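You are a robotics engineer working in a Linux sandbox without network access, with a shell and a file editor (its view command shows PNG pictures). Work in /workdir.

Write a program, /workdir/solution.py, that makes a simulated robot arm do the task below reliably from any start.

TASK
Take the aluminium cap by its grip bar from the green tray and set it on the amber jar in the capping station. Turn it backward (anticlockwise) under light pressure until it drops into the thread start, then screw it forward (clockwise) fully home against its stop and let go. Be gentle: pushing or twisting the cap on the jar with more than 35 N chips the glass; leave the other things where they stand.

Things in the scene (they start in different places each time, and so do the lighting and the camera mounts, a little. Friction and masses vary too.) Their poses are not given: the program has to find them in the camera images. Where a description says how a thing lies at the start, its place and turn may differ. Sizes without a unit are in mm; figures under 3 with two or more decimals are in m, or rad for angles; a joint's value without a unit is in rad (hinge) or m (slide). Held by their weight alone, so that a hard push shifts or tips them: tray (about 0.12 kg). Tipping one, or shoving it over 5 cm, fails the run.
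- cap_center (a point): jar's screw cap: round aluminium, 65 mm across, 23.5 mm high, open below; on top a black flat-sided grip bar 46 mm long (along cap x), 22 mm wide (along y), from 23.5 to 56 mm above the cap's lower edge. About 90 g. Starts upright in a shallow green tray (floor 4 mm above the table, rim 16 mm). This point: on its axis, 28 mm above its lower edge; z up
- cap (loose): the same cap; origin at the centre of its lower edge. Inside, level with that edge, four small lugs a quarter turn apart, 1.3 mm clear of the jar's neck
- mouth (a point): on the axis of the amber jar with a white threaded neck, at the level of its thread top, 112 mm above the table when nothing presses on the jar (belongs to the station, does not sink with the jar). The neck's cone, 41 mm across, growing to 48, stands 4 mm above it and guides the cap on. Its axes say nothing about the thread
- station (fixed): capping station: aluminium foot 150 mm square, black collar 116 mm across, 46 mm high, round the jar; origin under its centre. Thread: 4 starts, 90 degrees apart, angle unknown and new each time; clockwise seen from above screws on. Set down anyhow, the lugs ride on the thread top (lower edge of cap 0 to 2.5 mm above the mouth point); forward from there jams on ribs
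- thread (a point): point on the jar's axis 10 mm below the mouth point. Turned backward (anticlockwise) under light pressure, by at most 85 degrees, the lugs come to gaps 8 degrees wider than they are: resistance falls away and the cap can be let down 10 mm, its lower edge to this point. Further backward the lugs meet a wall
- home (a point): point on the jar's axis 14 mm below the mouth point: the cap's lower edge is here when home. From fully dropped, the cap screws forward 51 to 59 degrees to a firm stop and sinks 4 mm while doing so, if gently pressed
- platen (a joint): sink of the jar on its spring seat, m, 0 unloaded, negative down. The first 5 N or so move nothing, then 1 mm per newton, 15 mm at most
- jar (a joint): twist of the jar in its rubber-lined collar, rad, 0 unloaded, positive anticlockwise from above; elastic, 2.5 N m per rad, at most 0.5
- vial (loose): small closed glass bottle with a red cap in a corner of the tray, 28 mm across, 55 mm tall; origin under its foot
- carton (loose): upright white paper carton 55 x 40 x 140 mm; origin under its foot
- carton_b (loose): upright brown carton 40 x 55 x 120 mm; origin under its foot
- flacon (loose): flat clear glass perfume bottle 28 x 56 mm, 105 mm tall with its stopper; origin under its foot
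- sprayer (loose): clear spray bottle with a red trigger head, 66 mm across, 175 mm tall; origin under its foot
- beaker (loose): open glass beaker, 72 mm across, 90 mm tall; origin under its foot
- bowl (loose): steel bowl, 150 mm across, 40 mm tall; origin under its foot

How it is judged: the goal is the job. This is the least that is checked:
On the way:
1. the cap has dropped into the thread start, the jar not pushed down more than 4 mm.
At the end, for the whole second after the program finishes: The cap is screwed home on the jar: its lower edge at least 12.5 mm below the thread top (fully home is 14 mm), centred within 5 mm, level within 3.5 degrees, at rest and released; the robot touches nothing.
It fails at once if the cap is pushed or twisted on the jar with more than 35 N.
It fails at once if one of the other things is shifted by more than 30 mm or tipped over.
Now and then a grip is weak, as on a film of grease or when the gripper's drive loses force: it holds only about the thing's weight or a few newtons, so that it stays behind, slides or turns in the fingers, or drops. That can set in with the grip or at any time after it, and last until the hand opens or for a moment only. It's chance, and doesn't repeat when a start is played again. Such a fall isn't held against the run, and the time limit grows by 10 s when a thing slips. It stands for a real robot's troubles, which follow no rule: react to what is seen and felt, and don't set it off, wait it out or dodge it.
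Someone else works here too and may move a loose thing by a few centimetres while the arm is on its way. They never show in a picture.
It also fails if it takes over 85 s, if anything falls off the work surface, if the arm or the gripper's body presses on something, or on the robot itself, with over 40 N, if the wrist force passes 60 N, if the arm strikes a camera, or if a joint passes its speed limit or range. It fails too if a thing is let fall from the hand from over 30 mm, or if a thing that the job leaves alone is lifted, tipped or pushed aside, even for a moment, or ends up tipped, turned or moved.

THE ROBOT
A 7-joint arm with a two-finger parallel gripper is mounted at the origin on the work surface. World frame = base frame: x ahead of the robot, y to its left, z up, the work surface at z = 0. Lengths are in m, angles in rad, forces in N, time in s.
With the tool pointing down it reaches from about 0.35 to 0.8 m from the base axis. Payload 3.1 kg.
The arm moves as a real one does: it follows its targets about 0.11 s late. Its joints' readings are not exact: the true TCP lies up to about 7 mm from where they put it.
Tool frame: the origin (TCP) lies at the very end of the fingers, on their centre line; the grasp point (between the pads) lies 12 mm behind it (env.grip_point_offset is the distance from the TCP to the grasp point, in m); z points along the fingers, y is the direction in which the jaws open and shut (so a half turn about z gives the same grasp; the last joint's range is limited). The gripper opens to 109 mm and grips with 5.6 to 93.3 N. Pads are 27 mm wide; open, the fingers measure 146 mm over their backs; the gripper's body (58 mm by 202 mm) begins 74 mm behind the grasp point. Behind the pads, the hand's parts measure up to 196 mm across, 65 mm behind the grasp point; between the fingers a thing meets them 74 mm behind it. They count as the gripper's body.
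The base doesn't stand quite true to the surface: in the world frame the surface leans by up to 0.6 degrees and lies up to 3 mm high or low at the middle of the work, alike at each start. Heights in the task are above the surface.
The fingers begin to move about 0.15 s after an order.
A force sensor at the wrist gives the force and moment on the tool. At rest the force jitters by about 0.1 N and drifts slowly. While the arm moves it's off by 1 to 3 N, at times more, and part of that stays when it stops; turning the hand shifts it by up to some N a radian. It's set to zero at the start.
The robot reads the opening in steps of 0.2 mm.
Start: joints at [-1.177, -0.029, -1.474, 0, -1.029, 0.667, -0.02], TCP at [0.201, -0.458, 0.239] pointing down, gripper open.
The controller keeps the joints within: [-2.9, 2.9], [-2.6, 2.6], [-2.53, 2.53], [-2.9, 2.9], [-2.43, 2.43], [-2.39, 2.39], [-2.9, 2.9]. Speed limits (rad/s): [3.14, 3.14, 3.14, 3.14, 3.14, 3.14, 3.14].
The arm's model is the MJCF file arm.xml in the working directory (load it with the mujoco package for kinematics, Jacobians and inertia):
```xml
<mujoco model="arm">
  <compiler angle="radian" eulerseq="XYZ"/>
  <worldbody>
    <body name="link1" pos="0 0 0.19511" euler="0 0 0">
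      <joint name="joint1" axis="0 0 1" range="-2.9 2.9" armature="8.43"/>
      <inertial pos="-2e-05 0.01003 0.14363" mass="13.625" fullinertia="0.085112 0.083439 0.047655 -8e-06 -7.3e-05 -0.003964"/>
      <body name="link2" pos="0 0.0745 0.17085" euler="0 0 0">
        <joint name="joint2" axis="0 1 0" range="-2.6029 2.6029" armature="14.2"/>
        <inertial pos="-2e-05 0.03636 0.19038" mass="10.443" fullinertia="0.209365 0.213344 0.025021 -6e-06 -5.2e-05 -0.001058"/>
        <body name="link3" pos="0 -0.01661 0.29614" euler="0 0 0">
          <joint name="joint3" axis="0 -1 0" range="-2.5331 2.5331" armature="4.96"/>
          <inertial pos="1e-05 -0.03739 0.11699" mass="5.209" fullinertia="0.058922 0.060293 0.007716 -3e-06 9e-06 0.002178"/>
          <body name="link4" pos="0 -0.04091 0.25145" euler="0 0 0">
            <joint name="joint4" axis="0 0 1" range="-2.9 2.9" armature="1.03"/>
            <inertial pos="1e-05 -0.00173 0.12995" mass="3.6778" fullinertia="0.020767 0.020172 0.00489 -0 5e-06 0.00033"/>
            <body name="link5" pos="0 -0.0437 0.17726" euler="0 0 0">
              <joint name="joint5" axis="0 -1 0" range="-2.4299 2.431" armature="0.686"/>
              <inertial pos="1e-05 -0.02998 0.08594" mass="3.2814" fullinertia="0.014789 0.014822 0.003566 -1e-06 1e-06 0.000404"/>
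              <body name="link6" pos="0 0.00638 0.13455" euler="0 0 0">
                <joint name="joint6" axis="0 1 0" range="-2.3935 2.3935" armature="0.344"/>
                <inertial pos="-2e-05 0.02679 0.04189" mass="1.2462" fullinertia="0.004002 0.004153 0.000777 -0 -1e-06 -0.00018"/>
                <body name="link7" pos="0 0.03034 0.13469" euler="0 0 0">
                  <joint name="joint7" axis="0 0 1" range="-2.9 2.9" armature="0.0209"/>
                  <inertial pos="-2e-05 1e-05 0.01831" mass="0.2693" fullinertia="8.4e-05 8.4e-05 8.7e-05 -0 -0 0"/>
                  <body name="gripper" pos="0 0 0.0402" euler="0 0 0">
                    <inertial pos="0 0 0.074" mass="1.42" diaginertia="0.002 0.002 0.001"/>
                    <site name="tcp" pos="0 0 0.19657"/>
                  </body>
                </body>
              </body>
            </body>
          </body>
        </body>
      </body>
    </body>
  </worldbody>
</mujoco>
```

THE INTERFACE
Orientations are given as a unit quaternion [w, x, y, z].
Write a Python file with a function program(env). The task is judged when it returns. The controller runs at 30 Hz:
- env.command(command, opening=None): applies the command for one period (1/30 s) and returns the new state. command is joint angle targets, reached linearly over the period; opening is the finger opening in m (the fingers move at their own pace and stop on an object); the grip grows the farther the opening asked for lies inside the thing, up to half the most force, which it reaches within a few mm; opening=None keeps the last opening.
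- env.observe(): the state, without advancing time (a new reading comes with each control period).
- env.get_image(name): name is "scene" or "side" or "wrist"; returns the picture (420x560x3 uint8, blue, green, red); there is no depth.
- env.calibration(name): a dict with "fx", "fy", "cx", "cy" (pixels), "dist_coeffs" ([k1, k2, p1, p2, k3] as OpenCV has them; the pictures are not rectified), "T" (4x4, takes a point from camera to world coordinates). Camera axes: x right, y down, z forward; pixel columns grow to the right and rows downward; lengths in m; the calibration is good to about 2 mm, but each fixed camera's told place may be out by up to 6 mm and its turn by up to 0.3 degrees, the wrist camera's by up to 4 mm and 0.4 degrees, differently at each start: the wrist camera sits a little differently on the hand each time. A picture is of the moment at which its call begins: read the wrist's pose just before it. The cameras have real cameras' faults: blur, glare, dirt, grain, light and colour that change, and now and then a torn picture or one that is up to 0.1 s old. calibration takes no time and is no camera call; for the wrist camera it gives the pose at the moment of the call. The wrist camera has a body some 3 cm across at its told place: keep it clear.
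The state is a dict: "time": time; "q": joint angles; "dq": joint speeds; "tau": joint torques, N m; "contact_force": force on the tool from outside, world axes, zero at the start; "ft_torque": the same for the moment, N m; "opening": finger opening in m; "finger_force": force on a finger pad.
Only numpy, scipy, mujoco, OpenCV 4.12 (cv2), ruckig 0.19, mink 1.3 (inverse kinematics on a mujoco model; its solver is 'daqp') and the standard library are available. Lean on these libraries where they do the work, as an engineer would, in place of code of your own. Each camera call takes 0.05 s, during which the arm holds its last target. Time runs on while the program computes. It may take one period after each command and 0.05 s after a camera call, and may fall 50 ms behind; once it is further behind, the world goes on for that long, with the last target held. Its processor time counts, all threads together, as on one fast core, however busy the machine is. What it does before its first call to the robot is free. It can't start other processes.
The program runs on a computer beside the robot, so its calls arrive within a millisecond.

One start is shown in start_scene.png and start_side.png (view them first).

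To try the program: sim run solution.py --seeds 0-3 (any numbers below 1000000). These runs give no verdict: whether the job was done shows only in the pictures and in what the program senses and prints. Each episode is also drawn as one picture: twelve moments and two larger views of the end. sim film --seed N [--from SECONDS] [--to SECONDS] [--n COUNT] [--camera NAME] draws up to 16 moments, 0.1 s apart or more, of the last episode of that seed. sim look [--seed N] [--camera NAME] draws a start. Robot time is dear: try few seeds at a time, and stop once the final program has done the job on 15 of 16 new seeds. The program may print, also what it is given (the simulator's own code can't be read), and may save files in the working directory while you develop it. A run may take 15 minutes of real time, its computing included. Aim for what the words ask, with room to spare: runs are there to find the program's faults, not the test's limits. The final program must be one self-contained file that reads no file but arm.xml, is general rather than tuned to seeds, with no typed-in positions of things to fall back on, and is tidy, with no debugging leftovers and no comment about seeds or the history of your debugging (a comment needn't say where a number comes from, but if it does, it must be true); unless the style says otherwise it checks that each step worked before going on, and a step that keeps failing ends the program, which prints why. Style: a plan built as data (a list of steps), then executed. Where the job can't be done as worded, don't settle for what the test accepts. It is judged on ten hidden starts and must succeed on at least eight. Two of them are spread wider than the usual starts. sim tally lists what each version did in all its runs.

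```bash
cd /workdir; ls -la; cat arm.xml | head -5; sim --help; nproc; python -V
```

View /workdir/start_scene.png

View /workdir/start_side.png

```text
total 652
drwxr-xr-x  3 agent agent   4096 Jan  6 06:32 .
drwxr-xr-x 23 root  root    4096 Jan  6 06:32 ..
-rw-r--r--  1 agent agent   2431 Jan  1  1970 arm.xml
drwxr-xr-x  2 agent agent   4096 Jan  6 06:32 pics
-rw-r--r--  1 agent agent 376337 Jan  1  1970 start_scene.png
-rw-r--r--  1 agent agent 273354 Jan  1  1970 start_side.png
<mujoco model="arm">
  <compiler angle="radian" eulerseq="XYZ"/>
  <worldbody>
    <body name="link1" pos="0 0 0.19511" euler="0 0 0">
      <joint name="joint1" axis="0 0 1" range="-2.9 2.9" armature="8.43"/>
usage: sim [-h] {run,look,film,tally} ...

positional arguments:
  {run,look,film,tally}

options:
  -h, --help            show this help message and exit
4
Python 3.13.15
```

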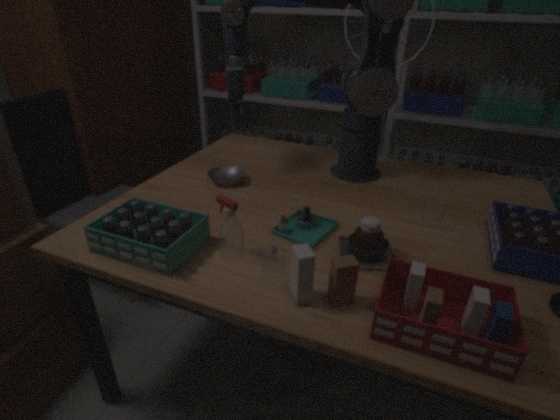

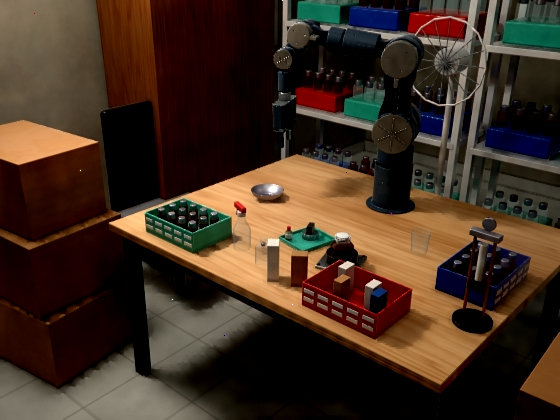

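```bash
cd /workdir; for c in run look film tally; do sim $c --help; done; ls pics; sim tally; for s in 1 2 3; do sim look --seed $s; done; sim look --seed 1 --camera wrist
```

```text
usage: sim run [-h] [--seeds SEEDS] [--film] program

positional arguments:
  program

options:
  -h, --help     show this help message and exit
  --seeds SEEDS
  --film
usage: sim look [-h] [--seed SEED] [--camera CAMERA]

options:
  -h, --help       show this help message and exit
  --seed SEED
  --camera CAMERA
usage: sim film [-h] [--seed SEED] [--from START] [--to STOP] [--n N]
                [--camera CAMERA]

options:
  -h, --help       show this help message and exit
  --seed SEED
  --from START
  --to STOP
  --n N
  --camera CAMERA
usage: sim tally [-h] [program]

positional arguments:
  program

options:
  -h, --help  show this help message and exit
no runs yet
picture: /workdir/pics/look_1.png
picture: /workdir/pics/look_2.png
picture: /workdir/pics/look_3.png
picture: /workdir/pics/look_4.png
```

View /workdir/pics/look_1.png

View /workdir/pics/look_2.png

View /workdir/pics/look_3.png

View /workdir/pics/look_4.png

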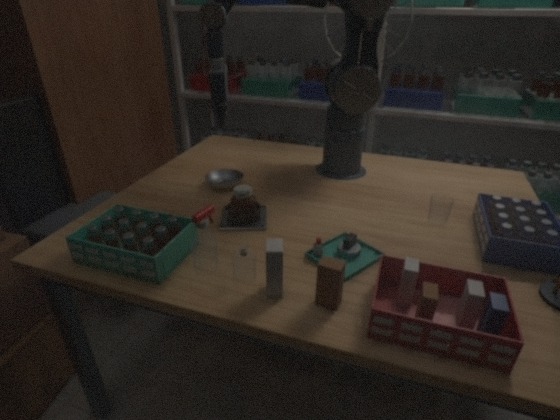

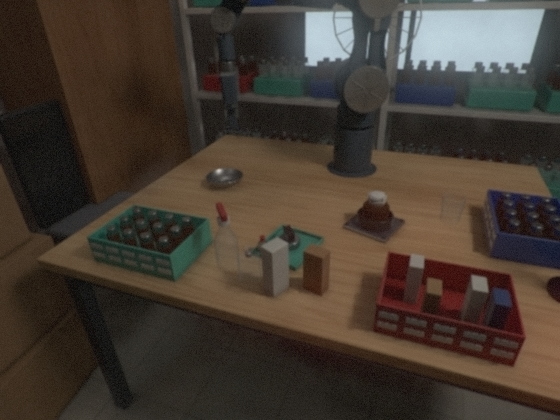

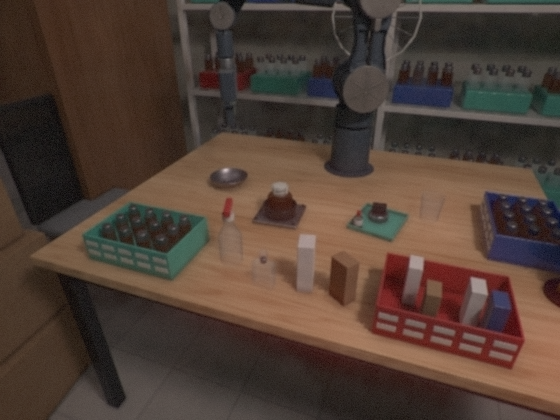

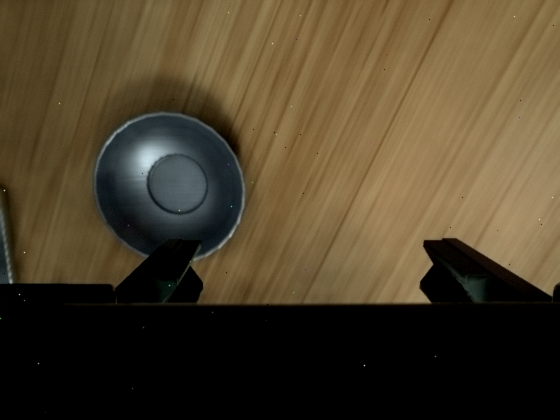

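```bash
cd /workdir; mkdir -p dev; cat > dev/p0.py <<'E'
import numpy as np, mujoco
np.set_printoptions(precision=4,suppress=True,linewidth=150)
def program(env):
    m=mujoco.MjModel.from_xml_path('arm.xml');d=mujoco.MjData(m)
    s=env.observe();print(s, env.grip_point_offset, [a for a in dir(env) if a[0]!='_'])
    d.qpos[:]=s['q'];mujoco.mj_forward(m,d)
    T=np.eye(4);T[:3,:3]=d.site_xmat[0].reshape(3,3);T[:3,3]=d.site_xpos[0];print(T)
    for n in ['scene','side','wrist']:
        c=env.calibration(n);print(n,c)
    print(np.linalg.inv(T)@np.array(c['T']))
E
sim run dev/p0.py --seeds 0-1
```

```text
seed 0: ran (1.3 s)
  peaks (forces smoothed over 0.04 s; joint_speed as a share of its limit): {'wrist_N': 0.62, 'joint_speed': 0.0}
  printed:
    {'time': 0.0, 'q': array([-1.1771, -0.022 , -1.4863,  0.0013, -1.0315,  0.6671, -0.02  ]), 'dq': array([-0.0022, -0.0064,  0.0041, -0.0006,  0.0039,  0.0019,  0.0004]), 'tau': array([  0.3117, -48.8821,  49.3734,  -2.549 ,   3.5967,  -0.0106,   0.0142]), 'contact_force': array([0., 0., 0.]), 'ft_torque': array([-0.0024, -0.0016, -0.0036]), 'finger_force': 0.0, 'opening': 0.10931199999999999} 0.0115 ['IKError', 'calibration', 'command', 'get_image', 'grip_point_offset', 'observe']
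    [[-0.4021  0.9156 -0.007   0.1989]
     [ 0.9153  0.4022  0.0202 -0.451 ]
     [ 0.0213  0.0017 -0.9998  0.2287]
     [ 0.      0.      0.      1.    ]]
    scene {'fx': 376.075, 'fy': 375.90000000000003, 'cx': 280.375, 'cy': 209.85, 'dist_coeffs': array([-0.028 ,  0.0185,  0.    ,  0.    ,  0.    ]), 'T': array([[-0.3516,  0.4624, -0.814 ,  1.5045],
           [ 0.9361,  0.1841, -0.2997,  0.2576],
           [ 0.0113, -0.8673, -0.4976,  0.6597],
           [ 0.    ,  0.    ,  0.    ,  1.    ]])}
    side {'fx': 618.8874999999999, 'fy': 618.8874999999999, 'cx': 287.8125, 'cy': 217.2875, 'dist_coeffs': array([0.0956, 0.    , 0.    , 0.    , 0.    ]), 'T': array([[-0.6459,  0.301 , -0.7016,  2.2327],
           [ 0.763 ,  0.2838, -0.5807,  1.2642],
           [ 0.0243, -0.9104, -0.413 ,  1.0684],
           [ 0.    ,  0.    ,  0.    ,  1.    ]])}
    wrist {'fx': 377.3933333333334, 'fy': 379.6333333333333, 'cx': 279.5, 'cy': 209.5, 'dist_coeffs': array([-0.0659,  0.06  ,  0.    ,  0.    ,  0.    ]), 'T': array([[-0.9154, -0.3901, -0.0999,  0.2442],
           [-0.4026,  0.8855,  0.2318, -0.5087],
           [-0.002 ,  0.2524, -0.9676,  0.4042],
           [ 0.    ,  0.    ,  0.    ,  1.    ]])}
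    [[-0.0005  0.9728  0.2317 -0.0673]
     [-1.     -0.0006  0.0001  0.0186]
     [ 0.0002 -0.2317  0.9728 -0.1769]
     [ 0.      0.      0.      1.    ]]
seed 1: ran (1.3 s)
  peaks (forces smoothed over 0.04 s; joint_speed as a share of its limit): {'wrist_N': 0.62, 'joint_speed': 0.0}
  printed:
    {'time': 0.0, 'q': array([-1.1771, -0.022 , -1.4863,  0.0013, -1.0315,  0.6671, -0.02  ]), 'dq': array([-0.0018, -0.0054,  0.0091,  0.0017,  0.0043, -0.0001,  0.0011]), 'tau': array([  0.3138, -48.8667,  49.3808,  -2.5307,   3.6104,  -0.0047,   0.0139]), 'contact_force': array([0., 0., 0.]), 'ft_torque': array([ 0.0036, -0.0082,  0.0024]), 'finger_force': 0.0, 'opening': 0.10931199999999999} 0.0115 ['IKError', 'calibration', 'command', 'get_image', 'grip_point_offset', 'observe']
    [[-0.4021  0.9156 -0.007   0.1989]
     [ 0.9153  0.4022  0.0202 -0.451 ]
     [ 0.0213  0.0017 -0.9998  0.2287]
     [ 0.      0.      0.      1.    ]]
    scene {'fx': 376.075, 'fy': 375.90000000000003, 'cx': 280.375, 'cy': 209.85, 'dist_coeffs': array([-0.028 ,  0.0185,  0.    ,  0.    ,  0.    ]), 'T': array([[-0.3245,  0.4515, -0.8312,  1.5069],
           [ 0.9458,  0.1653, -0.2795,  0.2362],
           [ 0.0112, -0.8768, -0.4807,  0.6213],
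           [ 0.    ,  0.    ,  0.    ,  1.    ]])}
    side {'fx': 618.8874999999999, 'fy': 618.8874999999999, 'cx': 287.8125, 'cy': 217.2875, 'dist_coeffs': array([0.0956, 0.    , 0.    , 0.    , 0.    ]), 'T': array([[-0.6308,  0.3333, -0.7007,  2.2324],
           [ 0.7757,  0.252 , -0.5786,  1.2786],
           [-0.0163, -0.9085, -0.4175,  1.0829],
           [ 0.    ,  0.    ,  0.    ,  1.    ]])}
    wrist {'fx': 377.3933333333334, 'fy': 379.6333333333333, 'cx': 279.5, 'cy': 209.5, 'dist_coeffs': array([-0.0659,  0.06  ,  0.    ,  0.    ,  0.    ]), 'T': array([[-0.9154, -0.3901, -0.0999,  0.2442],
           [-0.4026,  0.8855,  0.2318, -0.5087],
           [-0.002 ,  0.2524, -0.9676,  0.4042],
           [ 0.    ,  0.    ,  0.    ,  1.    ]])}
    [[-0.0005  0.9728  0.2317 -0.0673]
     [-1.     -0.0006  0.0001  0.0186]
     [ 0.0002 -0.2317  0.9728 -0.1769]
     [ 0.      0.      0.      1.    ]]
2 run
```

```bash
cd /workdir; cat > dev/p1.py <<'E'
import numpy as np, mujoco, mink, cv2, pickle, ruckig, time
np.set_printoptions(precision=4,suppress=True,linewidth=150)
DT=1/30
def down(yaw):
    c,s=np.cos(yaw),np.sin(yaw)
    return np.array([[-c,-s,0],[-s,c,0],[0,0,-1.]])
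class Arm:
    def __init__(s,env):
        s.env=env;s.m=mujoco.MjModel.from_xml_path('arm.xml');s.d=mujoco.MjData(s.m)
        s.cfg=mink.Configuration(s.m);s.s=env.observe();s.q=s.s['q'].copy();s.cfg.update(s.q)
        s.ft=mink.FrameTask('tcp','site',position_cost=1,orientation_cost=1)
        s.pt=mink.PostureTask(s.m,cost=np.array([0,0,0,.03,0,.003,0]));s.pt.set_target(np.array([0,0,-1.47,0,-1.03,.667,0]))
        T=s.fk(s.q);s.x=np.r_[T[:3,3],np.arctan2(-T[1,0],-T[0,0])];s.log=[]
    def fk(s,q):
        s.d.qpos[:]=q;mujoco.mj_kinematics(s.m,s.d);T=np.eye(4);T[:3,:3]=s.d.site_xmat[0].reshape(3,3);T[:3,3]=s.d.site_xpos[0];return T
    def step(s,x,op=None):
        s.x=np.array(x);s.ft.set_target(mink.SE3.from_rotation_and_translation(mink.SO3.from_matrix(down(x[3])),s.x[:3]))
        for i in range(2):
            s.cfg.integrate_inplace(mink.solve_ik(s.cfg,[s.ft,s.pt],DT,'daqp',damping=1e-6),DT)
        s.s=s.env.command(s.cfg.q,op);s.log.append((s.x.copy(),s.cfg.q.copy(),s.s,s.fk(s.s['q'])))
    def move(s,x,v=.4,a=1.,op=None):
        i=ruckig.InputParameter(4);i.current_position=list(s.x);i.target_position=list(x)
        i.max_velocity=[v]*3+[1.8];i.max_acceleration=[a]*3+[5];i.max_jerk=[a*6]*3+[30];i.synchronization=ruckig.Synchronization.Phase
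        t=ruckig.Trajectory(4);ruckig.Ruckig(4).calculate(i,t)
        for k in range(1,int(t.duration/DT)+2): s.step(t.at_time(min(k*DT,t.duration))[0],op)
    def wait(s,t,op=None):
        for k in range(int(t/DT)): s.step(s.x,op)
def program(env):
    a=Arm(env);out=[]
    def shot(n):
        c=env.calibration(n);q=env.observe()['q'];out.append((n,c,a.fk(q),env.get_image(n)))
    for n in ['scene','side','wrist']: shot(n)
    a.move([*a.x[:2],.38,a.x[3]])
    for x in ([.55,0,.38,0],[.58,-.13,.25,0],[.58,.13,.25,0]):
        a.move(x);a.wait(.8);shot('wrist');print(a.s['time'],a.fk(a.s['q'])[:3,3],a.cfg.q,a.s['q']-a.cfg.q,a.s['contact_force'],a.s['ft_torque'])
    k='%.4f'%out[0][1]['T'][0][3];print(k)
    pickle.dump((out,a.log),open('dev/s_%s.pk'%k,'wb'))
E
sim run dev/p1.py --seeds 0-3; ls dev
```

```text
seed 0: ran (8.83 s)
  peaks (forces smoothed over 0.04 s; joint_speed as a share of its limit): {'wrist_N': 4.72, 'joint_speed': 0.37}
  printed:
    3.6167 [ 0.5498 -0.0003  0.3802] [-0.0182  0.3192 -0.7396  0.     -1.4158  0.667  -0.0182] [-0.0004 -0.0005 -0.0002 -0.0002 -0.0001  0.0002  0.    ] [-1.0451  0.0883 -0.7094] [ 0.0626  0.0266 -0.0108]
    5.4 [ 0.5804 -0.1298  0.2504] [-0.2373  0.3077 -1.0778 -0.     -1.0891  0.667  -0.2373] [ 0.0005 -0.0001  0.0007 -0.      0.     -0.0001 -0.    ] [-0.9856  0.1648 -0.5207] [ 0.0647  0.0297 -0.0124]
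    7.4833 [0.5799 0.1295 0.25  ] [ 0.2037  0.3077 -1.0778  0.     -1.0891  0.667   0.2037] [-0.0008 -0.     -0.      0.      0.      0.0005  0.    ] [-0.8436  0.2319 -0.4791] [ 0.0861  0.0357 -0.0162]
    1.5045
seed 1: ran (8.83 s)
  peaks (forces smoothed over 0.04 s; joint_speed as a share of its limit): {'wrist_N': 4.7, 'joint_speed': 0.37}
  printed:
    3.6167 [ 0.5498 -0.0003  0.3802] [-0.0182  0.3192 -0.7396  0.     -1.4158  0.667  -0.0182] [-0.0004 -0.0005 -0.0002 -0.0002 -0.0001  0.0002  0.    ] [ 0.4982  1.1442 -0.623 ] [ 0.0732  0.0075 -0.0198]
    5.4 [ 0.5804 -0.1298  0.2504] [-0.2373  0.3077 -1.0778 -0.     -1.0891  0.667  -0.2373] [ 0.0005 -0.0001  0.0007 -0.      0.     -0.0001 -0.    ] [0.2725 0.8755 0.1569] [ 0.0667 -0.0025 -0.0094]
    7.4833 [0.5799 0.1295 0.25  ] [ 0.2037  0.3077 -1.0778  0.     -1.0891  0.667   0.2037] [-0.0008 -0.     -0.      0.      0.      0.0005  0.    ] [ 0.1892  0.7761 -0.1793] [ 0.0732  0.0103 -0.0065]
    1.5069
seed 2: ran (8.83 s)
  peaks (forces smoothed over 0.04 s; joint_speed as a share of its limit): {'wrist_N': 4.71, 'joint_speed': 0.37}
  printed:
    3.6167 [ 0.5498 -0.0003  0.3802] [-0.0182  0.3192 -0.7396  0.     -1.4158  0.667  -0.0182] [-0.0004 -0.0005 -0.0002 -0.0002 -0.0001  0.0002  0.    ] [ 0.1581 -0.0827  0.069 ] [ 0.066   0.0146 -0.0085]
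    5.4 [ 0.5804 -0.1298  0.2504] [-0.2373  0.3077 -1.0778 -0.     -1.0891  0.667  -0.2373] [ 0.0005 -0.0001  0.0007 -0.     -0.     -0.0002 -0.    ] [-0.3216  0.263  -0.0262] [ 0.0644 -0.0035 -0.0023]
    7.4833 [0.58   0.1295 0.25  ] [ 0.2037  0.3077 -1.0778  0.     -1.0891  0.667   0.2037] [-0.0008 -0.     -0.      0.      0.      0.0004  0.    ] [-0.2481  0.3581 -0.2734] [0.0737 0.0017 0.0082]
    1.5237
seed 3: ran (8.83 s)
  peaks (forces smoothed over 0.04 s; joint_speed as a share of its limit): {'wrist_N': 4.72, 'joint_speed': 0.37}
  printed:
    3.6167 [ 0.5498 -0.0003  0.3802] [-0.0182  0.3192 -0.7396  0.     -1.4158  0.667  -0.0182] [-0.0004 -0.0005 -0.0002 -0.0002 -0.0001  0.0002  0.    ] [-0.3686  0.0651 -1.0042] [0.0786 0.0103 0.0091]
    5.4 [ 0.5804 -0.1298  0.2504] [-0.2373  0.3077 -1.0778 -0.     -1.0891  0.667  -0.2373] [ 0.0005 -0.0001  0.0007 -0.      0.     -0.0001 -0.    ] [-0.1355  0.1035 -0.6394] [ 0.0684 -0.0011  0.01  ]
    7.4833 [0.5799 0.1295 0.25  ] [ 0.2037  0.3077 -1.0778  0.     -1.0891  0.667   0.2037] [-0.0008 -0.     -0.      0.      0.      0.0005  0.    ] [-0.5724 -0.3036 -0.776 ] [0.083  0.0043 0.0132]
    1.5229
seed 0 drawn, picture: /workdir/pics/film_6_0.png
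seed 1 drawn, picture: /workdir/pics/film_6_1.png
seed 2 drawn, picture: /workdir/pics/film_6_2.png
seed 3 drawn, picture: /workdir/pics/film_6_3.png
4 run
p0.py
p1.py
s_1.5045.pk
s_1.5069.pk
s_1.5229.pk
s_1.5237.pk
```

```bash
cd /workdir; cat > dev/v.py <<'E'
import pickle,glob,cv2,numpy as np
rows=[]
for f in sorted(glob.glob('dev/s_*.pk')):
    o,l=pickle.load(open(f,'rb'));rows.append(np.hstack([x[3] for x in o[3:]]))
cv2.imwrite('dev/m.png',np.vstack(rows))
np.set_printoptions(precision=4,suppress=True,linewidth=170)
for x,q,s,T in l[::4]: print('%.2f'%s['time'],x,T[:3,3]-x[:3],s['contact_force'].round(2),s['ft_torque'].round(3))
E
python dev/v.py
```

View /workdir/dev/m.png

```text
0.18 [ 0.1989 -0.451   0.2288 -1.1569] [-0.      0.0002 -0.0002] [-0.12 -0.   -0.01] [ 0.042  0.007 -0.002]
0.32 [ 0.1989 -0.451   0.2334 -1.1569] [-0.0024  0.007  -0.0125] [-0.66  2.89 -3.95] [ 0.287  0.059 -0.007]
0.45 [ 0.1989 -0.451   0.2534 -1.1569] [-0.0015  0.0047 -0.0218] [ 0.4  -0.46 -2.2 ] [-0.011 -0.024  0.002]
0.58 [ 0.1989 -0.451   0.2895 -1.1569] [-0.0004  0.0022 -0.0295] [ 0.79  0.01 -1.32] [ 0.026  0.016 -0.005]
0.72 [ 0.1989 -0.451   0.3307 -1.1569] [-0.      0.0012 -0.0318] [ 0.4   0.03 -0.13] [ 0.051  0.01  -0.012]
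0.85 [ 0.1989 -0.451   0.3629 -1.1569] [ 0.0004 -0.0007 -0.0229] [-0.02  0.13  0.95] [0.049 0.025 0.004]
0.98 [ 0.1989 -0.451   0.3779 -1.1569] [ 0.0007 -0.0016 -0.0098] [-0.17  0.04  2.1 ] [ 0.056  0.019 -0.003]
1.12 [ 0.1989 -0.451   0.38   -1.1569] [ 0.0005 -0.0012 -0.0017] [ 0.01 -0.42  0.93] [ 0.047  0.01  -0.002]
1.25 [ 0.2007 -0.4487  0.38   -1.1508] [-0.0018 -0.0019 -0.0015] [-0.48  0.72 -0.24] [ 0.086  0.055 -0.002]
1.38 [ 0.2129 -0.4331  0.38   -1.1108] [-0.0107 -0.0125 -0.002 ] [-1.21 -1.54 -1.15] [-0.096  0.165 -0.004]
1.52 [ 0.2388 -0.3997  0.38   -1.0253] [-0.0211 -0.0249 -0.0015] [-0.53 -1.02 -0.8 ] [-0.088  0.138 -0.007]
1.65 [ 0.2768 -0.351   0.38   -0.9003] [-0.0294 -0.036  -0.0005] [-1.37 -1.   -0.52] [-0.065  0.121 -0.009]
1.78 [ 0.3183 -0.2977  0.38   -0.7636] [-0.0306 -0.0393  0.0011] [ 0.05  0.06 -0.95] [0.035 0.013 0.003]
1.92 [ 0.3598 -0.2444  0.38   -0.6268] [-0.0303 -0.0391  0.0019] [-0.9  -0.28  0.86] [0.061 0.012 0.004]
2.05 [ 0.4013 -0.191   0.38   -0.49  ] [-0.0311 -0.0384  0.0016] [-0.26 -0.06 -0.32] [ 0.122  0.064 -0.004]
2.18 [ 0.4428 -0.1377  0.38   -0.3532] [-0.0318 -0.0382  0.0018] [ 0.25  2.13 -0.44] [ 0.074  0.029 -0.002]
2.32 [ 0.484  -0.0847  0.38   -0.2174] [-0.0316 -0.038   0.0016] [ 0.18  0.27 -0.69] [ 0.082  0.033 -0.005]
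2.45 [ 0.5191 -0.0397  0.38   -0.1018] [-0.0253 -0.0313  0.0012] [ 0.39  1.09 -0.22] [ 0.162 -0.068  0.   ]
2.58 [ 0.541  -0.0116  0.38   -0.0296] [-0.0155 -0.0175 -0.001 ] [ 1.02  2.15 -0.29] [ 0.248 -0.125  0.01 ]
2.72 [ 0.5493 -0.0008  0.38   -0.0021] [-0.0056 -0.0042 -0.0027] [ 1.23  2.11 -0.86] [ 0.245 -0.121 -0.009]
2.85 [0.55 0.   0.38 0.  ] [-0.001   0.0016 -0.0027] [ 0.12  1.24 -1.1 ] [ 0.156 -0.06   0.009]
2.98 [0.55 0.   0.38 0.  ] [-0.0006  0.0007  0.    ] [ 0.1   0.37 -0.02] [ 0.113 -0.004  0.003]
3.12 [0.55 0.   0.38 0.  ] [-0.0006 -0.0001  0.0001] [ 0.19 -0.06 -0.45] [ 0.072 -0.011  0.001]
3.25 [0.55 0.   0.38 0.  ] [-0.0004 -0.0003  0.0006] [ 0.1  -0.17 -0.17] [0.069 0.014 0.   ]
3.38 [0.55 0.   0.38 0.  ] [-0.0003 -0.0003  0.0008] [ 0.17 -0.12 -0.14] [ 0.08   0.017 -0.005]
3.52 [0.55 0.   0.38 0.  ] [-0.0002 -0.0003  0.0006] [ 0.38 -0.01 -0.1 ] [ 0.079  0.021 -0.007]
3.70 [ 0.55 -0.    0.38  0.  ] [-0.0002 -0.0003  0.0001] [ 0.1  -0.07  0.05] [ 0.077  0.005 -0.006]
3.83 [ 0.5511 -0.0046  0.3754  0.    ] [-0.0012  0.004   0.0045] [-0.71  0.87  0.85] [ 0.144  0.05  -0.01 ]
3.97 [ 0.5557 -0.0246  0.3554  0.    ] [-0.0026  0.0164  0.0162] [0.09 2.11 1.04] [ 0.236  0.042 -0.004]
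4.10 [ 0.5637 -0.0593  0.3207  0.    ] [-0.0048  0.027   0.0269] [0.   1.11 0.9 ] [ 0.201  0.034 -0.   ]
4.23 [ 0.5722 -0.096   0.284   0.    ] [-0.0062  0.0272  0.0268] [-0.19  0.33 -0.13] [ 0.058 -0.    -0.004]
4.37 [ 0.578  -0.1212  0.2588  0.    ] [-0.0059  0.0169  0.0164] [-0.6 -1.1 -1.4] [-0.065 -0.018  0.004]
4.50 [ 0.5799 -0.1296  0.2504  0.    ] [-0.0044  0.004   0.0021] [-0.9  -0.65 -1.6 ] [-0.097 -0.011  0.003]
4.63 [ 0.58 -0.13  0.25  0.  ] [-0.0011 -0.0002 -0.0009] [ 0.06 -0.18 -0.5 ] [ 0.031 -0.002 -0.   ]
4.77 [ 0.58 -0.13  0.25  0.  ] [ 0.0002 -0.0001  0.0002] [ 0.25 -0.01 -0.56] [ 0.035  0.014 -0.014]
4.90 [ 0.58 -0.13  0.25  0.  ] [0.0004 0.0002 0.0004] [ 0.04  0.06 -0.1 ] [ 0.069  0.013 -0.008]
5.03 [ 0.58 -0.13  0.25  0.  ] [0.0002 0.0003 0.0001] [-0.34  0.56 -1.02] [ 0.071  0.032 -0.002]
5.17 [ 0.58 -0.13  0.25  0.  ] [0.0004 0.0002 0.0005] [ 0.11  0.13 -0.36] [ 0.073  0.003 -0.009]
5.30 [ 0.58 -0.13  0.25  0.  ] [0.0003 0.0002 0.0002] [-0.19  0.33 -0.47] [ 0.06   0.004 -0.006]
5.48 [ 0.58 -0.13  0.25  0.  ] [0.0003 0.0002 0.0002] [-0.32  0.49 -0.33] [0.074 0.004 0.011]
5.62 [ 0.58   -0.1254  0.25    0.    ] [ 0.0001 -0.0044  0.0001] [-0.22 -0.26  0.03] [0.027 0.002 0.005]
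5.75 [ 0.58   -0.1054  0.25    0.    ] [-0.0004 -0.0173 -0.0005] [-0.05 -1.92 -0.52] [-0.113  0.016  0.014]
5.88 [ 0.58   -0.0676  0.25    0.    ] [-0.0003 -0.0297 -0.0002] [ 0.41 -2.28 -0.44] [-0.073  0.012  0.002]
6.02 [ 0.58   -0.0167  0.25    0.    ] [ 0.     -0.0384  0.0005] [-0.27 -1.01 -0.67] [-0.044  0.006  0.005]
6.15 [0.58   0.0365 0.25   0.    ] [ 0.0002 -0.0387  0.0011] [-0.26  1.08 -0.44] [0.068 0.01  0.008]
6.28 [0.58   0.0838 0.25   0.    ] [-0.0001 -0.0326  0.0013] [-0.58  0.54 -0.53] [0.14  0.054 0.006]
6.42 [0.58  0.115 0.25  0.   ] [ 0.0001 -0.019   0.0014] [-0.26  1.9  -0.49] [ 0.244  0.017 -0.004]
6.55 [0.58   0.1284 0.25   0.    ] [-0.0005 -0.0055  0.0006] [ 0.4   1.94 -0.7 ] [ 0.258  0.019 -0.004]
6.68 [0.58 0.13 0.25 0.  ] [-0.0005  0.0008  0.0001] [-0.03  0.98 -0.66] [ 0.158  0.019 -0.003]
6.82 [0.58 0.13 0.25 0.  ] [-0.0003  0.0002  0.0002] [ 0.44  0.3  -0.3 ] [ 0.079  0.026 -0.006]
6.95 [0.58 0.13 0.25 0.  ] [-0.     -0.0004  0.0004] [ 0.14  0.16 -0.4 ] [ 0.072  0.016 -0.008]
7.08 [0.58 0.13 0.25 0.  ] [-0.0001 -0.0004  0.0001] [-0.19  0.3  -0.23] [ 0.077  0.009 -0.001]
7.22 [0.58 0.13 0.25 0.  ] [-0.0001 -0.0004  0.    ] [-0.11  0.34 -0.19] [0.081 0.006 0.005]
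7.35 [0.58 0.13 0.25 0.  ] [-0.     -0.0005  0.    ] [-0.22  0.31 -0.17] [0.074 0.01  0.006]
7.48 [0.58 0.13 0.25 0.  ] [-0.     -0.0005  0.    ] [-0.25  0.36 -0.27] [0.074 0.002 0.008]
```

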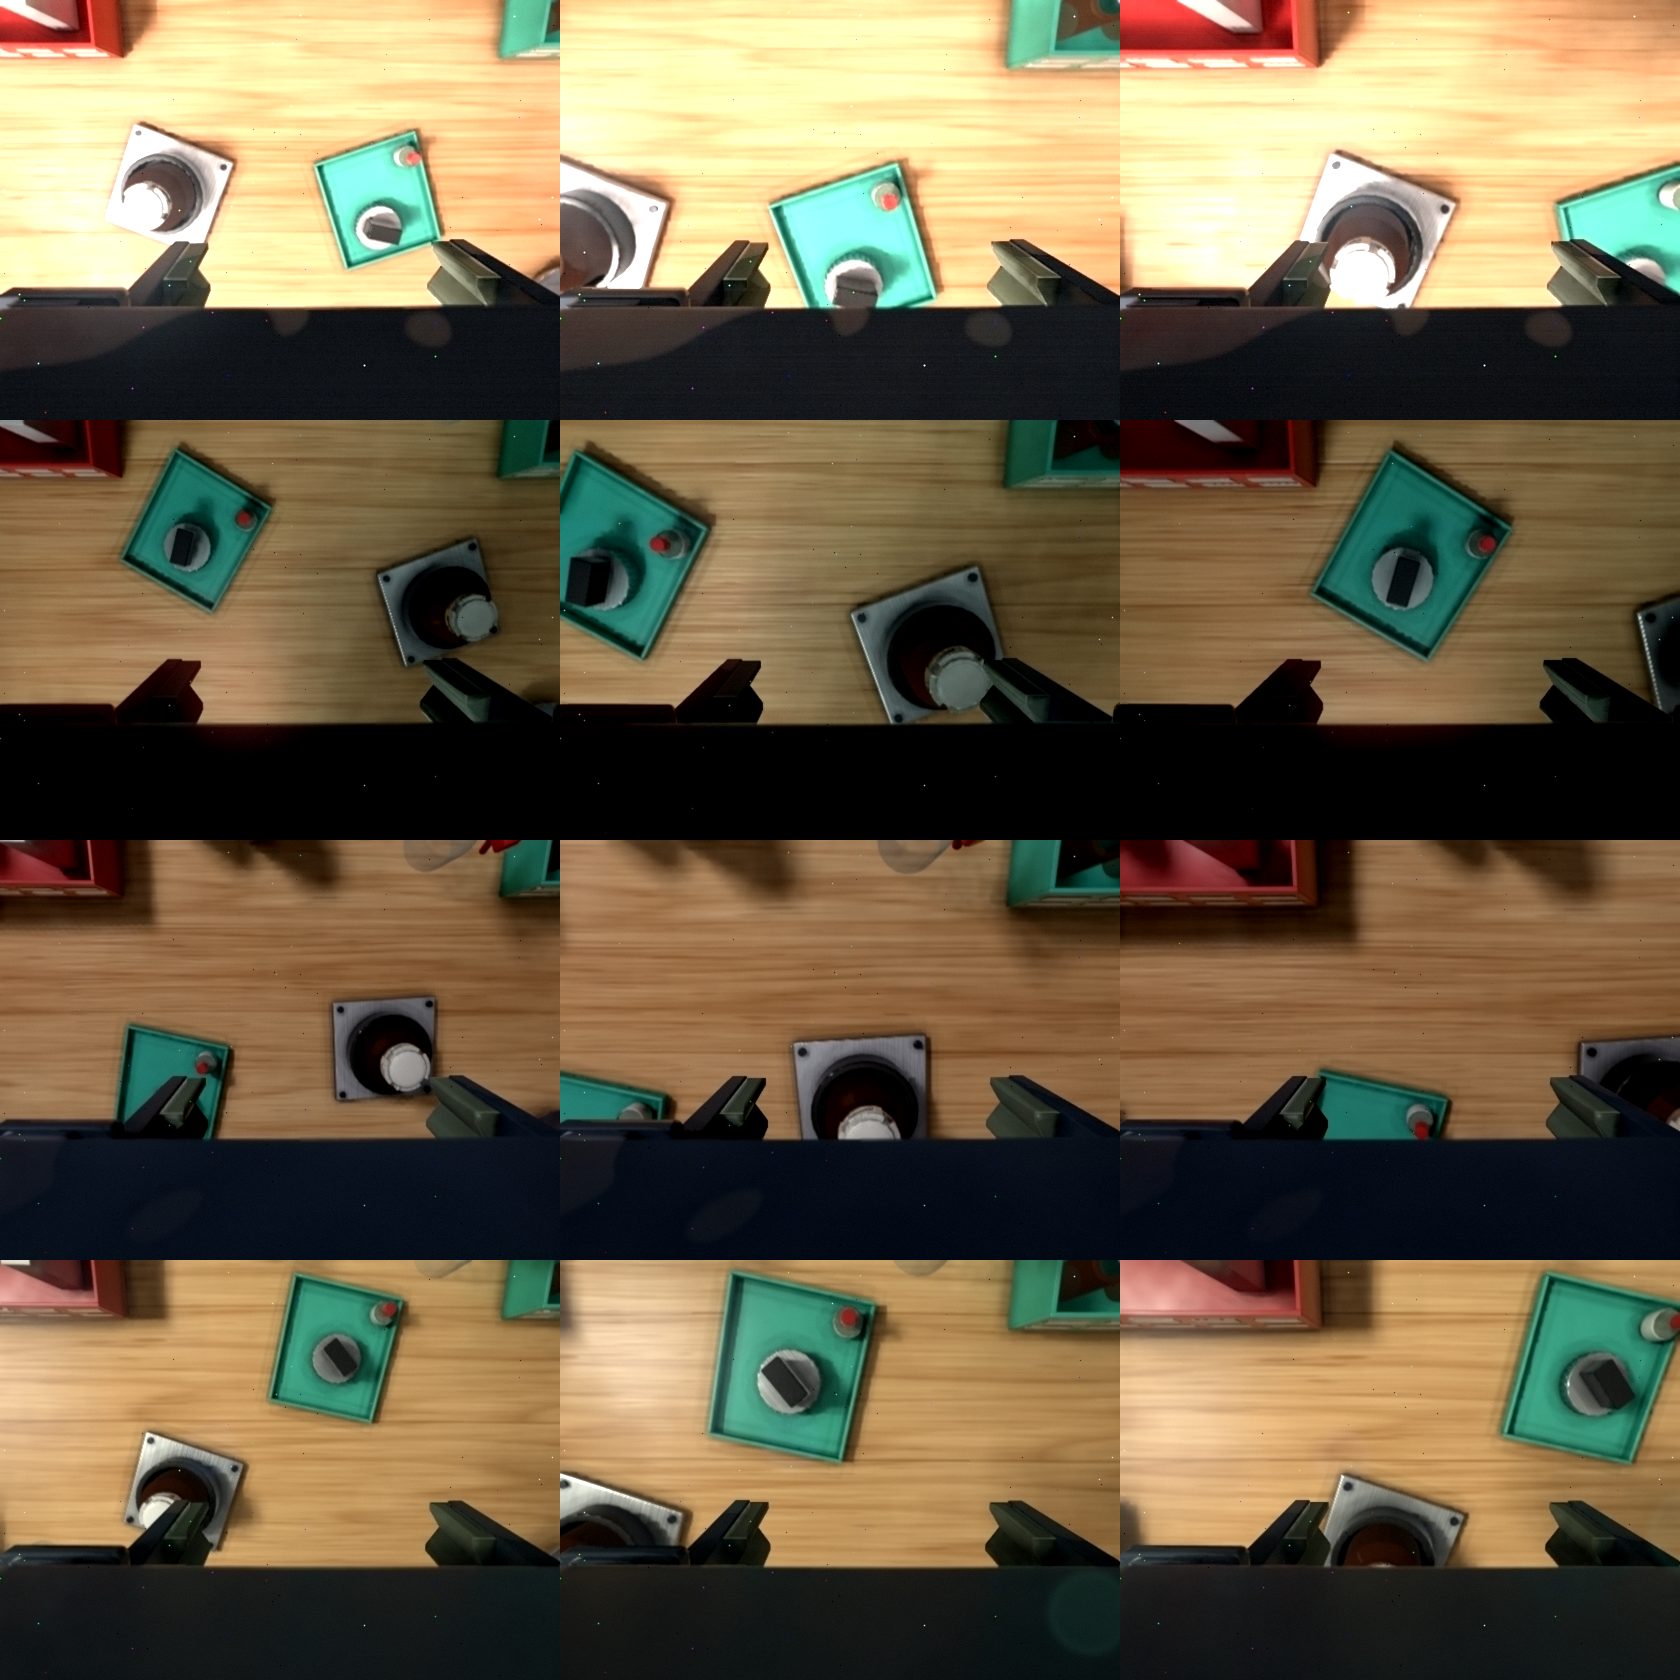

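```bash
cd /workdir; cat > dev/vis0.py <<'E'
import numpy as np,cv2
class View:
    def __init__(s,img,c):
        s.K=np.array([[c['fx'],0,c['cx']],[0,c['fy'],c['cy']],[0,0,1]]);s.T=np.array(c['T'])
        s.raw=cv2.undistort(cv2.medianBlur(img,3),s.K,np.array(c['dist_coeffs']))
        s.img=np.log(s.raw.astype(np.float32)+12)
        s.P=s.K@np.linalg.inv(s.T)[:3]
    def plane(s,z,c,half,res,img=None):
        n=int(2*half/res)+1
        A=np.array([[res,0,c[0]-half],[0,res,c[1]-half],[0,0,z],[0,0,1]])
        return cv2.warpPerspective(s.img if img is None else img,s.P@A,(n,n),flags=cv2.INTER_LINEAR|cv2.WARP_INVERSE_MAP,borderMode=cv2.BORDER_REPLICATE)
def circ(im,r):
    im=cv2.GaussianBlur(im,(0,0),.8)
    gx=cv2.Sobel(im,-1,1,0)/8;gy=cv2.Sobel(im,-1,0,1)/8
    n=(gx*gx+gy*gy).sum(2)+.06**2
    a=(gx*gx-gy*gy).sum(2)/n;b=(2*gx*gy).sum(2)/n
    k=int(r)+3;y,x=np.mgrid[-k:k+1,-k:k+1];w=np.exp(-.5*((np.hypot(x,y)-r)/.7)**2);w/=w.sum();t=2*np.arctan2(y,x)
    return cv2.filter2D(a,-1,w*np.cos(t))+cv2.filter2D(b,-1,w*np.sin(t))
def disc(im,r0,r1):
    k=int(r1)+1;y,x=np.mgrid[-k:k+1,-k:k+1];d=np.hypot(x,y);w=((d>=r0)&(d<=r1))*1.
    return cv2.filter2D(im,-1,w/w.sum())
def coarse(v,c=(.55,0),half=.4,res=.002):
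    p=lambda z:v.plane(z,c,half,res)
    top=p(.113);col=p(.046)
    jar=np.clip(disc(top[...,0],0,.018/res)-disc(col[...,0],.04/res,.054/res),0,1.)*(circ(top,.0255/res)+circ(col,.058/res))
    d=p(.0275);b=p(.05)
    cap=circ(d,.0325/res)*np.clip(disc(d[...,0],.022/res,.030/res)-disc(b[...,0],0,.01/res),0,.5)*2
    o=[]
    for m in (jar,cap):
        _,s,_,l=cv2.minMaxLoc(m);m2=m.copy();cv2.circle(m2,l,20,0,-1)
        o.append((np.array(c)-half+res*np.array(l),s,m2.max()))
    return o
if __name__=='__main__':
    import pickle,glob
    for f in sorted(glob.glob('dev/s_*.pk')):
        o,l=pickle.load(open(f,'rb'))
        for x in o[3:]: print(f,coarse(View(x[3],x[1])))
E
python dev/vis0.py | sed 's/np.float32//g;s/array//g'
```

```text
dev/s_1.5045.pk [(([0.518, 0.182]), 0.7630637288093567, (0.4128961)), (([ 0.464, -0.128]), 0.8079296946525574, (0.29011983))]
dev/s_1.5045.pk [(([0.522, 0.028]), 0.19952940940856934, (0.115836054)), (([ 0.464, -0.126]), 0.7217498421669006, (0.357234))]
dev/s_1.5045.pk [(([0.516, 0.18 ]), 0.8184476494789124, (0.3058545)), (([0.46 , 0.278]), 0.3200637102127075, (0.29297903))]
dev/s_1.5069.pk [(([ 0.528, -0.22 ]), 1.3153700828552246, (0.4285348)), (([0.608, 0.146]), 0.8289064168930054, (0.37834197))]
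dev/s_1.5069.pk [(([ 0.526, -0.218]), 1.375894546508789, (0.310221)), (([0.608, 0.148]), 0.6913019418716431, (0.44460547))]
dev/s_1.5069.pk [(([0.75, 0.3 ]), 0.45884543657302856, (0.34989893)), (([0.606, 0.146]), 0.8950313925743103, (0.3270905))]
dev/s_1.5229.pk [(([ 0.484, -0.14 ]), 1.562982201576233, (0.273604)), (([0.734, 0.398]), 0.43132999539375305, (0.3516169))]
dev/s_1.5229.pk [(([ 0.496, -0.138]), 1.0771229267120361, (0.22196953)), (([ 0.518, -0.126]), 0.3354232609272003, (0.33083475))]
dev/s_1.5229.pk [(([0.808, 0.158]), 0.2899836599826813, (0.2614093)), (([0.472, 0.126]), 0.44991427659988403, (0.41069245))]
dev/s_1.5237.pk [(([0.454, 0.168]), 0.8657713532447815, (0.35551265)), (([ 0.644, -0.058]), 0.8231568932533264, (0.3708787))]
dev/s_1.5237.pk [(([ 0.626, -0.04 ]), 0.2306889295578003, (0.17882888)), (([ 0.646, -0.058]), 0.8508667945861816, (0.39691132))]
dev/s_1.5237.pk [(([0.782, 0.282]), 0.17422251403331757, (0.17199367)), (([ 0.64 , -0.064]), 0.6674588322639465, (0.35184783))]
```

```bash
cd /workdir; python - <<'E'
a=open('dev/p1.py').read().split('def program')[0];b=open('dev/vis0.py').read().split("if __name__")[0]
open('dev/p2.py','w').write(a+b+'''
def program(env):
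    a=Arm(env);out=[]
    def shot(n='wrist'):
        c=env.calibration(n);q=env.observe()['q'];out.append((n,c,a.fk(q),env.get_image(n)));return View(out[-1][3],c)
    a.move([*a.x[:2],.36,a.x[3]])
    a.move([.48,0,.45,0]);a.wait(.5);j,c=coarse(shot());print(j,c)
    for p,z in ((j[0],.165),(c[0],.125)):
        a.move([*p,.25,-1.57])
        for y in (-1.57,0,1.57):
            a.move([*p,z,y]);a.wait(.5);shot()
        a.move([*p,.25,1.57])
    k='%.4f'%env.calibration('scene')['T'][0][3];print(k,a.s['time'])
    pickle.dump((out,a.log),open('dev/t_%s.pk'%k,'wb'))
''')
E
sim run dev/p2.py --seeds 4-8 | grep -v drawn; cat > dev/v.py <<'E'
import pickle,glob,cv2,numpy as np
rows=[];sv=[]
for f in sorted(glob.glob('dev/t_*.pk')):
    o,l=pickle.load(open(f,'rb'));rows.append(np.hstack([cv2.resize(x[3][130:320,210:410],None,fx=1.6,fy=1.6,interpolation=cv2.INTER_CUBIC) for x in o[1:]]));sv.append(o[0][3][:320])
cv2.imwrite('dev/m.png',np.vstack(rows));sv.append(o[-1][3][:320]);cv2.imwrite('dev/m2.png',np.vstack([np.hstack(sv[:3]),np.hstack(sv[3:6])]))
E
python dev/v.py
```

View /workdir/dev/m.png

View /workdir/dev/m2.png

```text
seed 4: ran (20.54 s, 0.06 s of it while the program computed)
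  peaks (forces smoothed over 0.04 s; joint_speed as a share of its limit): {'wrist_N': 4.64, 'joint_speed': 0.65}
  printed:
    (array([0.568, 0.126]), 1.767406702041626, np.float32(0.23138009)) (array([ 0.54 , -0.086]), 0.8791385889053345, np.float32(0.28352296))
    1.5205 19.2417
seed 5: ran (20.56 s, 0.07 s of it while the program computed)
  peaks (forces smoothed over 0.04 s; joint_speed as a share of its limit): {'wrist_N': 4.64, 'joint_speed': 0.74}
  printed:
    (array([ 0.45, -0.11]), 1.6725023984909058, np.float32(0.23586564)) (array([0.58 , 0.316]), 0.7399265766143799, np.float32(0.38584757))
    1.5107 19.2583
seed 6: ran (20.55 s, 0.07 s of it while the program computed)
  peaks (forces smoothed over 0.04 s; joint_speed as a share of its limit): {'wrist_N': 4.62, 'joint_speed': 0.64}
  printed:
    (array([0.472, 0.088]), 1.6233869791030884, np.float32(0.16879743)) (array([ 0.64 , -0.072]), 0.8602925539016724, np.float32(0.37431896))
    1.5061 19.25
seed 7: ran (20.57 s, 0.08 s of it while the program computed)
  peaks (forces smoothed over 0.04 s; joint_speed as a share of its limit): {'wrist_N': 4.62, 'joint_speed': 0.69}
  printed:
    (array([ 0.49, -0.21]), 1.4965541362762451, np.float32(0.4286519)) (array([0.558, 0.108]), 0.8903990983963013, np.float32(0.36453378))
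    1.4984 19.2667
seed 8: ran (20.54 s, 0.06 s of it while the program computed)
  peaks (forces smoothed over 0.04 s; joint_speed as a share of its limit): {'wrist_N': 4.64, 'joint_speed': 0.66}
  printed:
    (array([0.586, 0.146]), 1.7251255512237549, np.float32(0.62645614)) (array([ 0.588, -0.156]), 0.8290815353393555, np.float32(0.32942662))
    1.5374 19.2417
5 run
```

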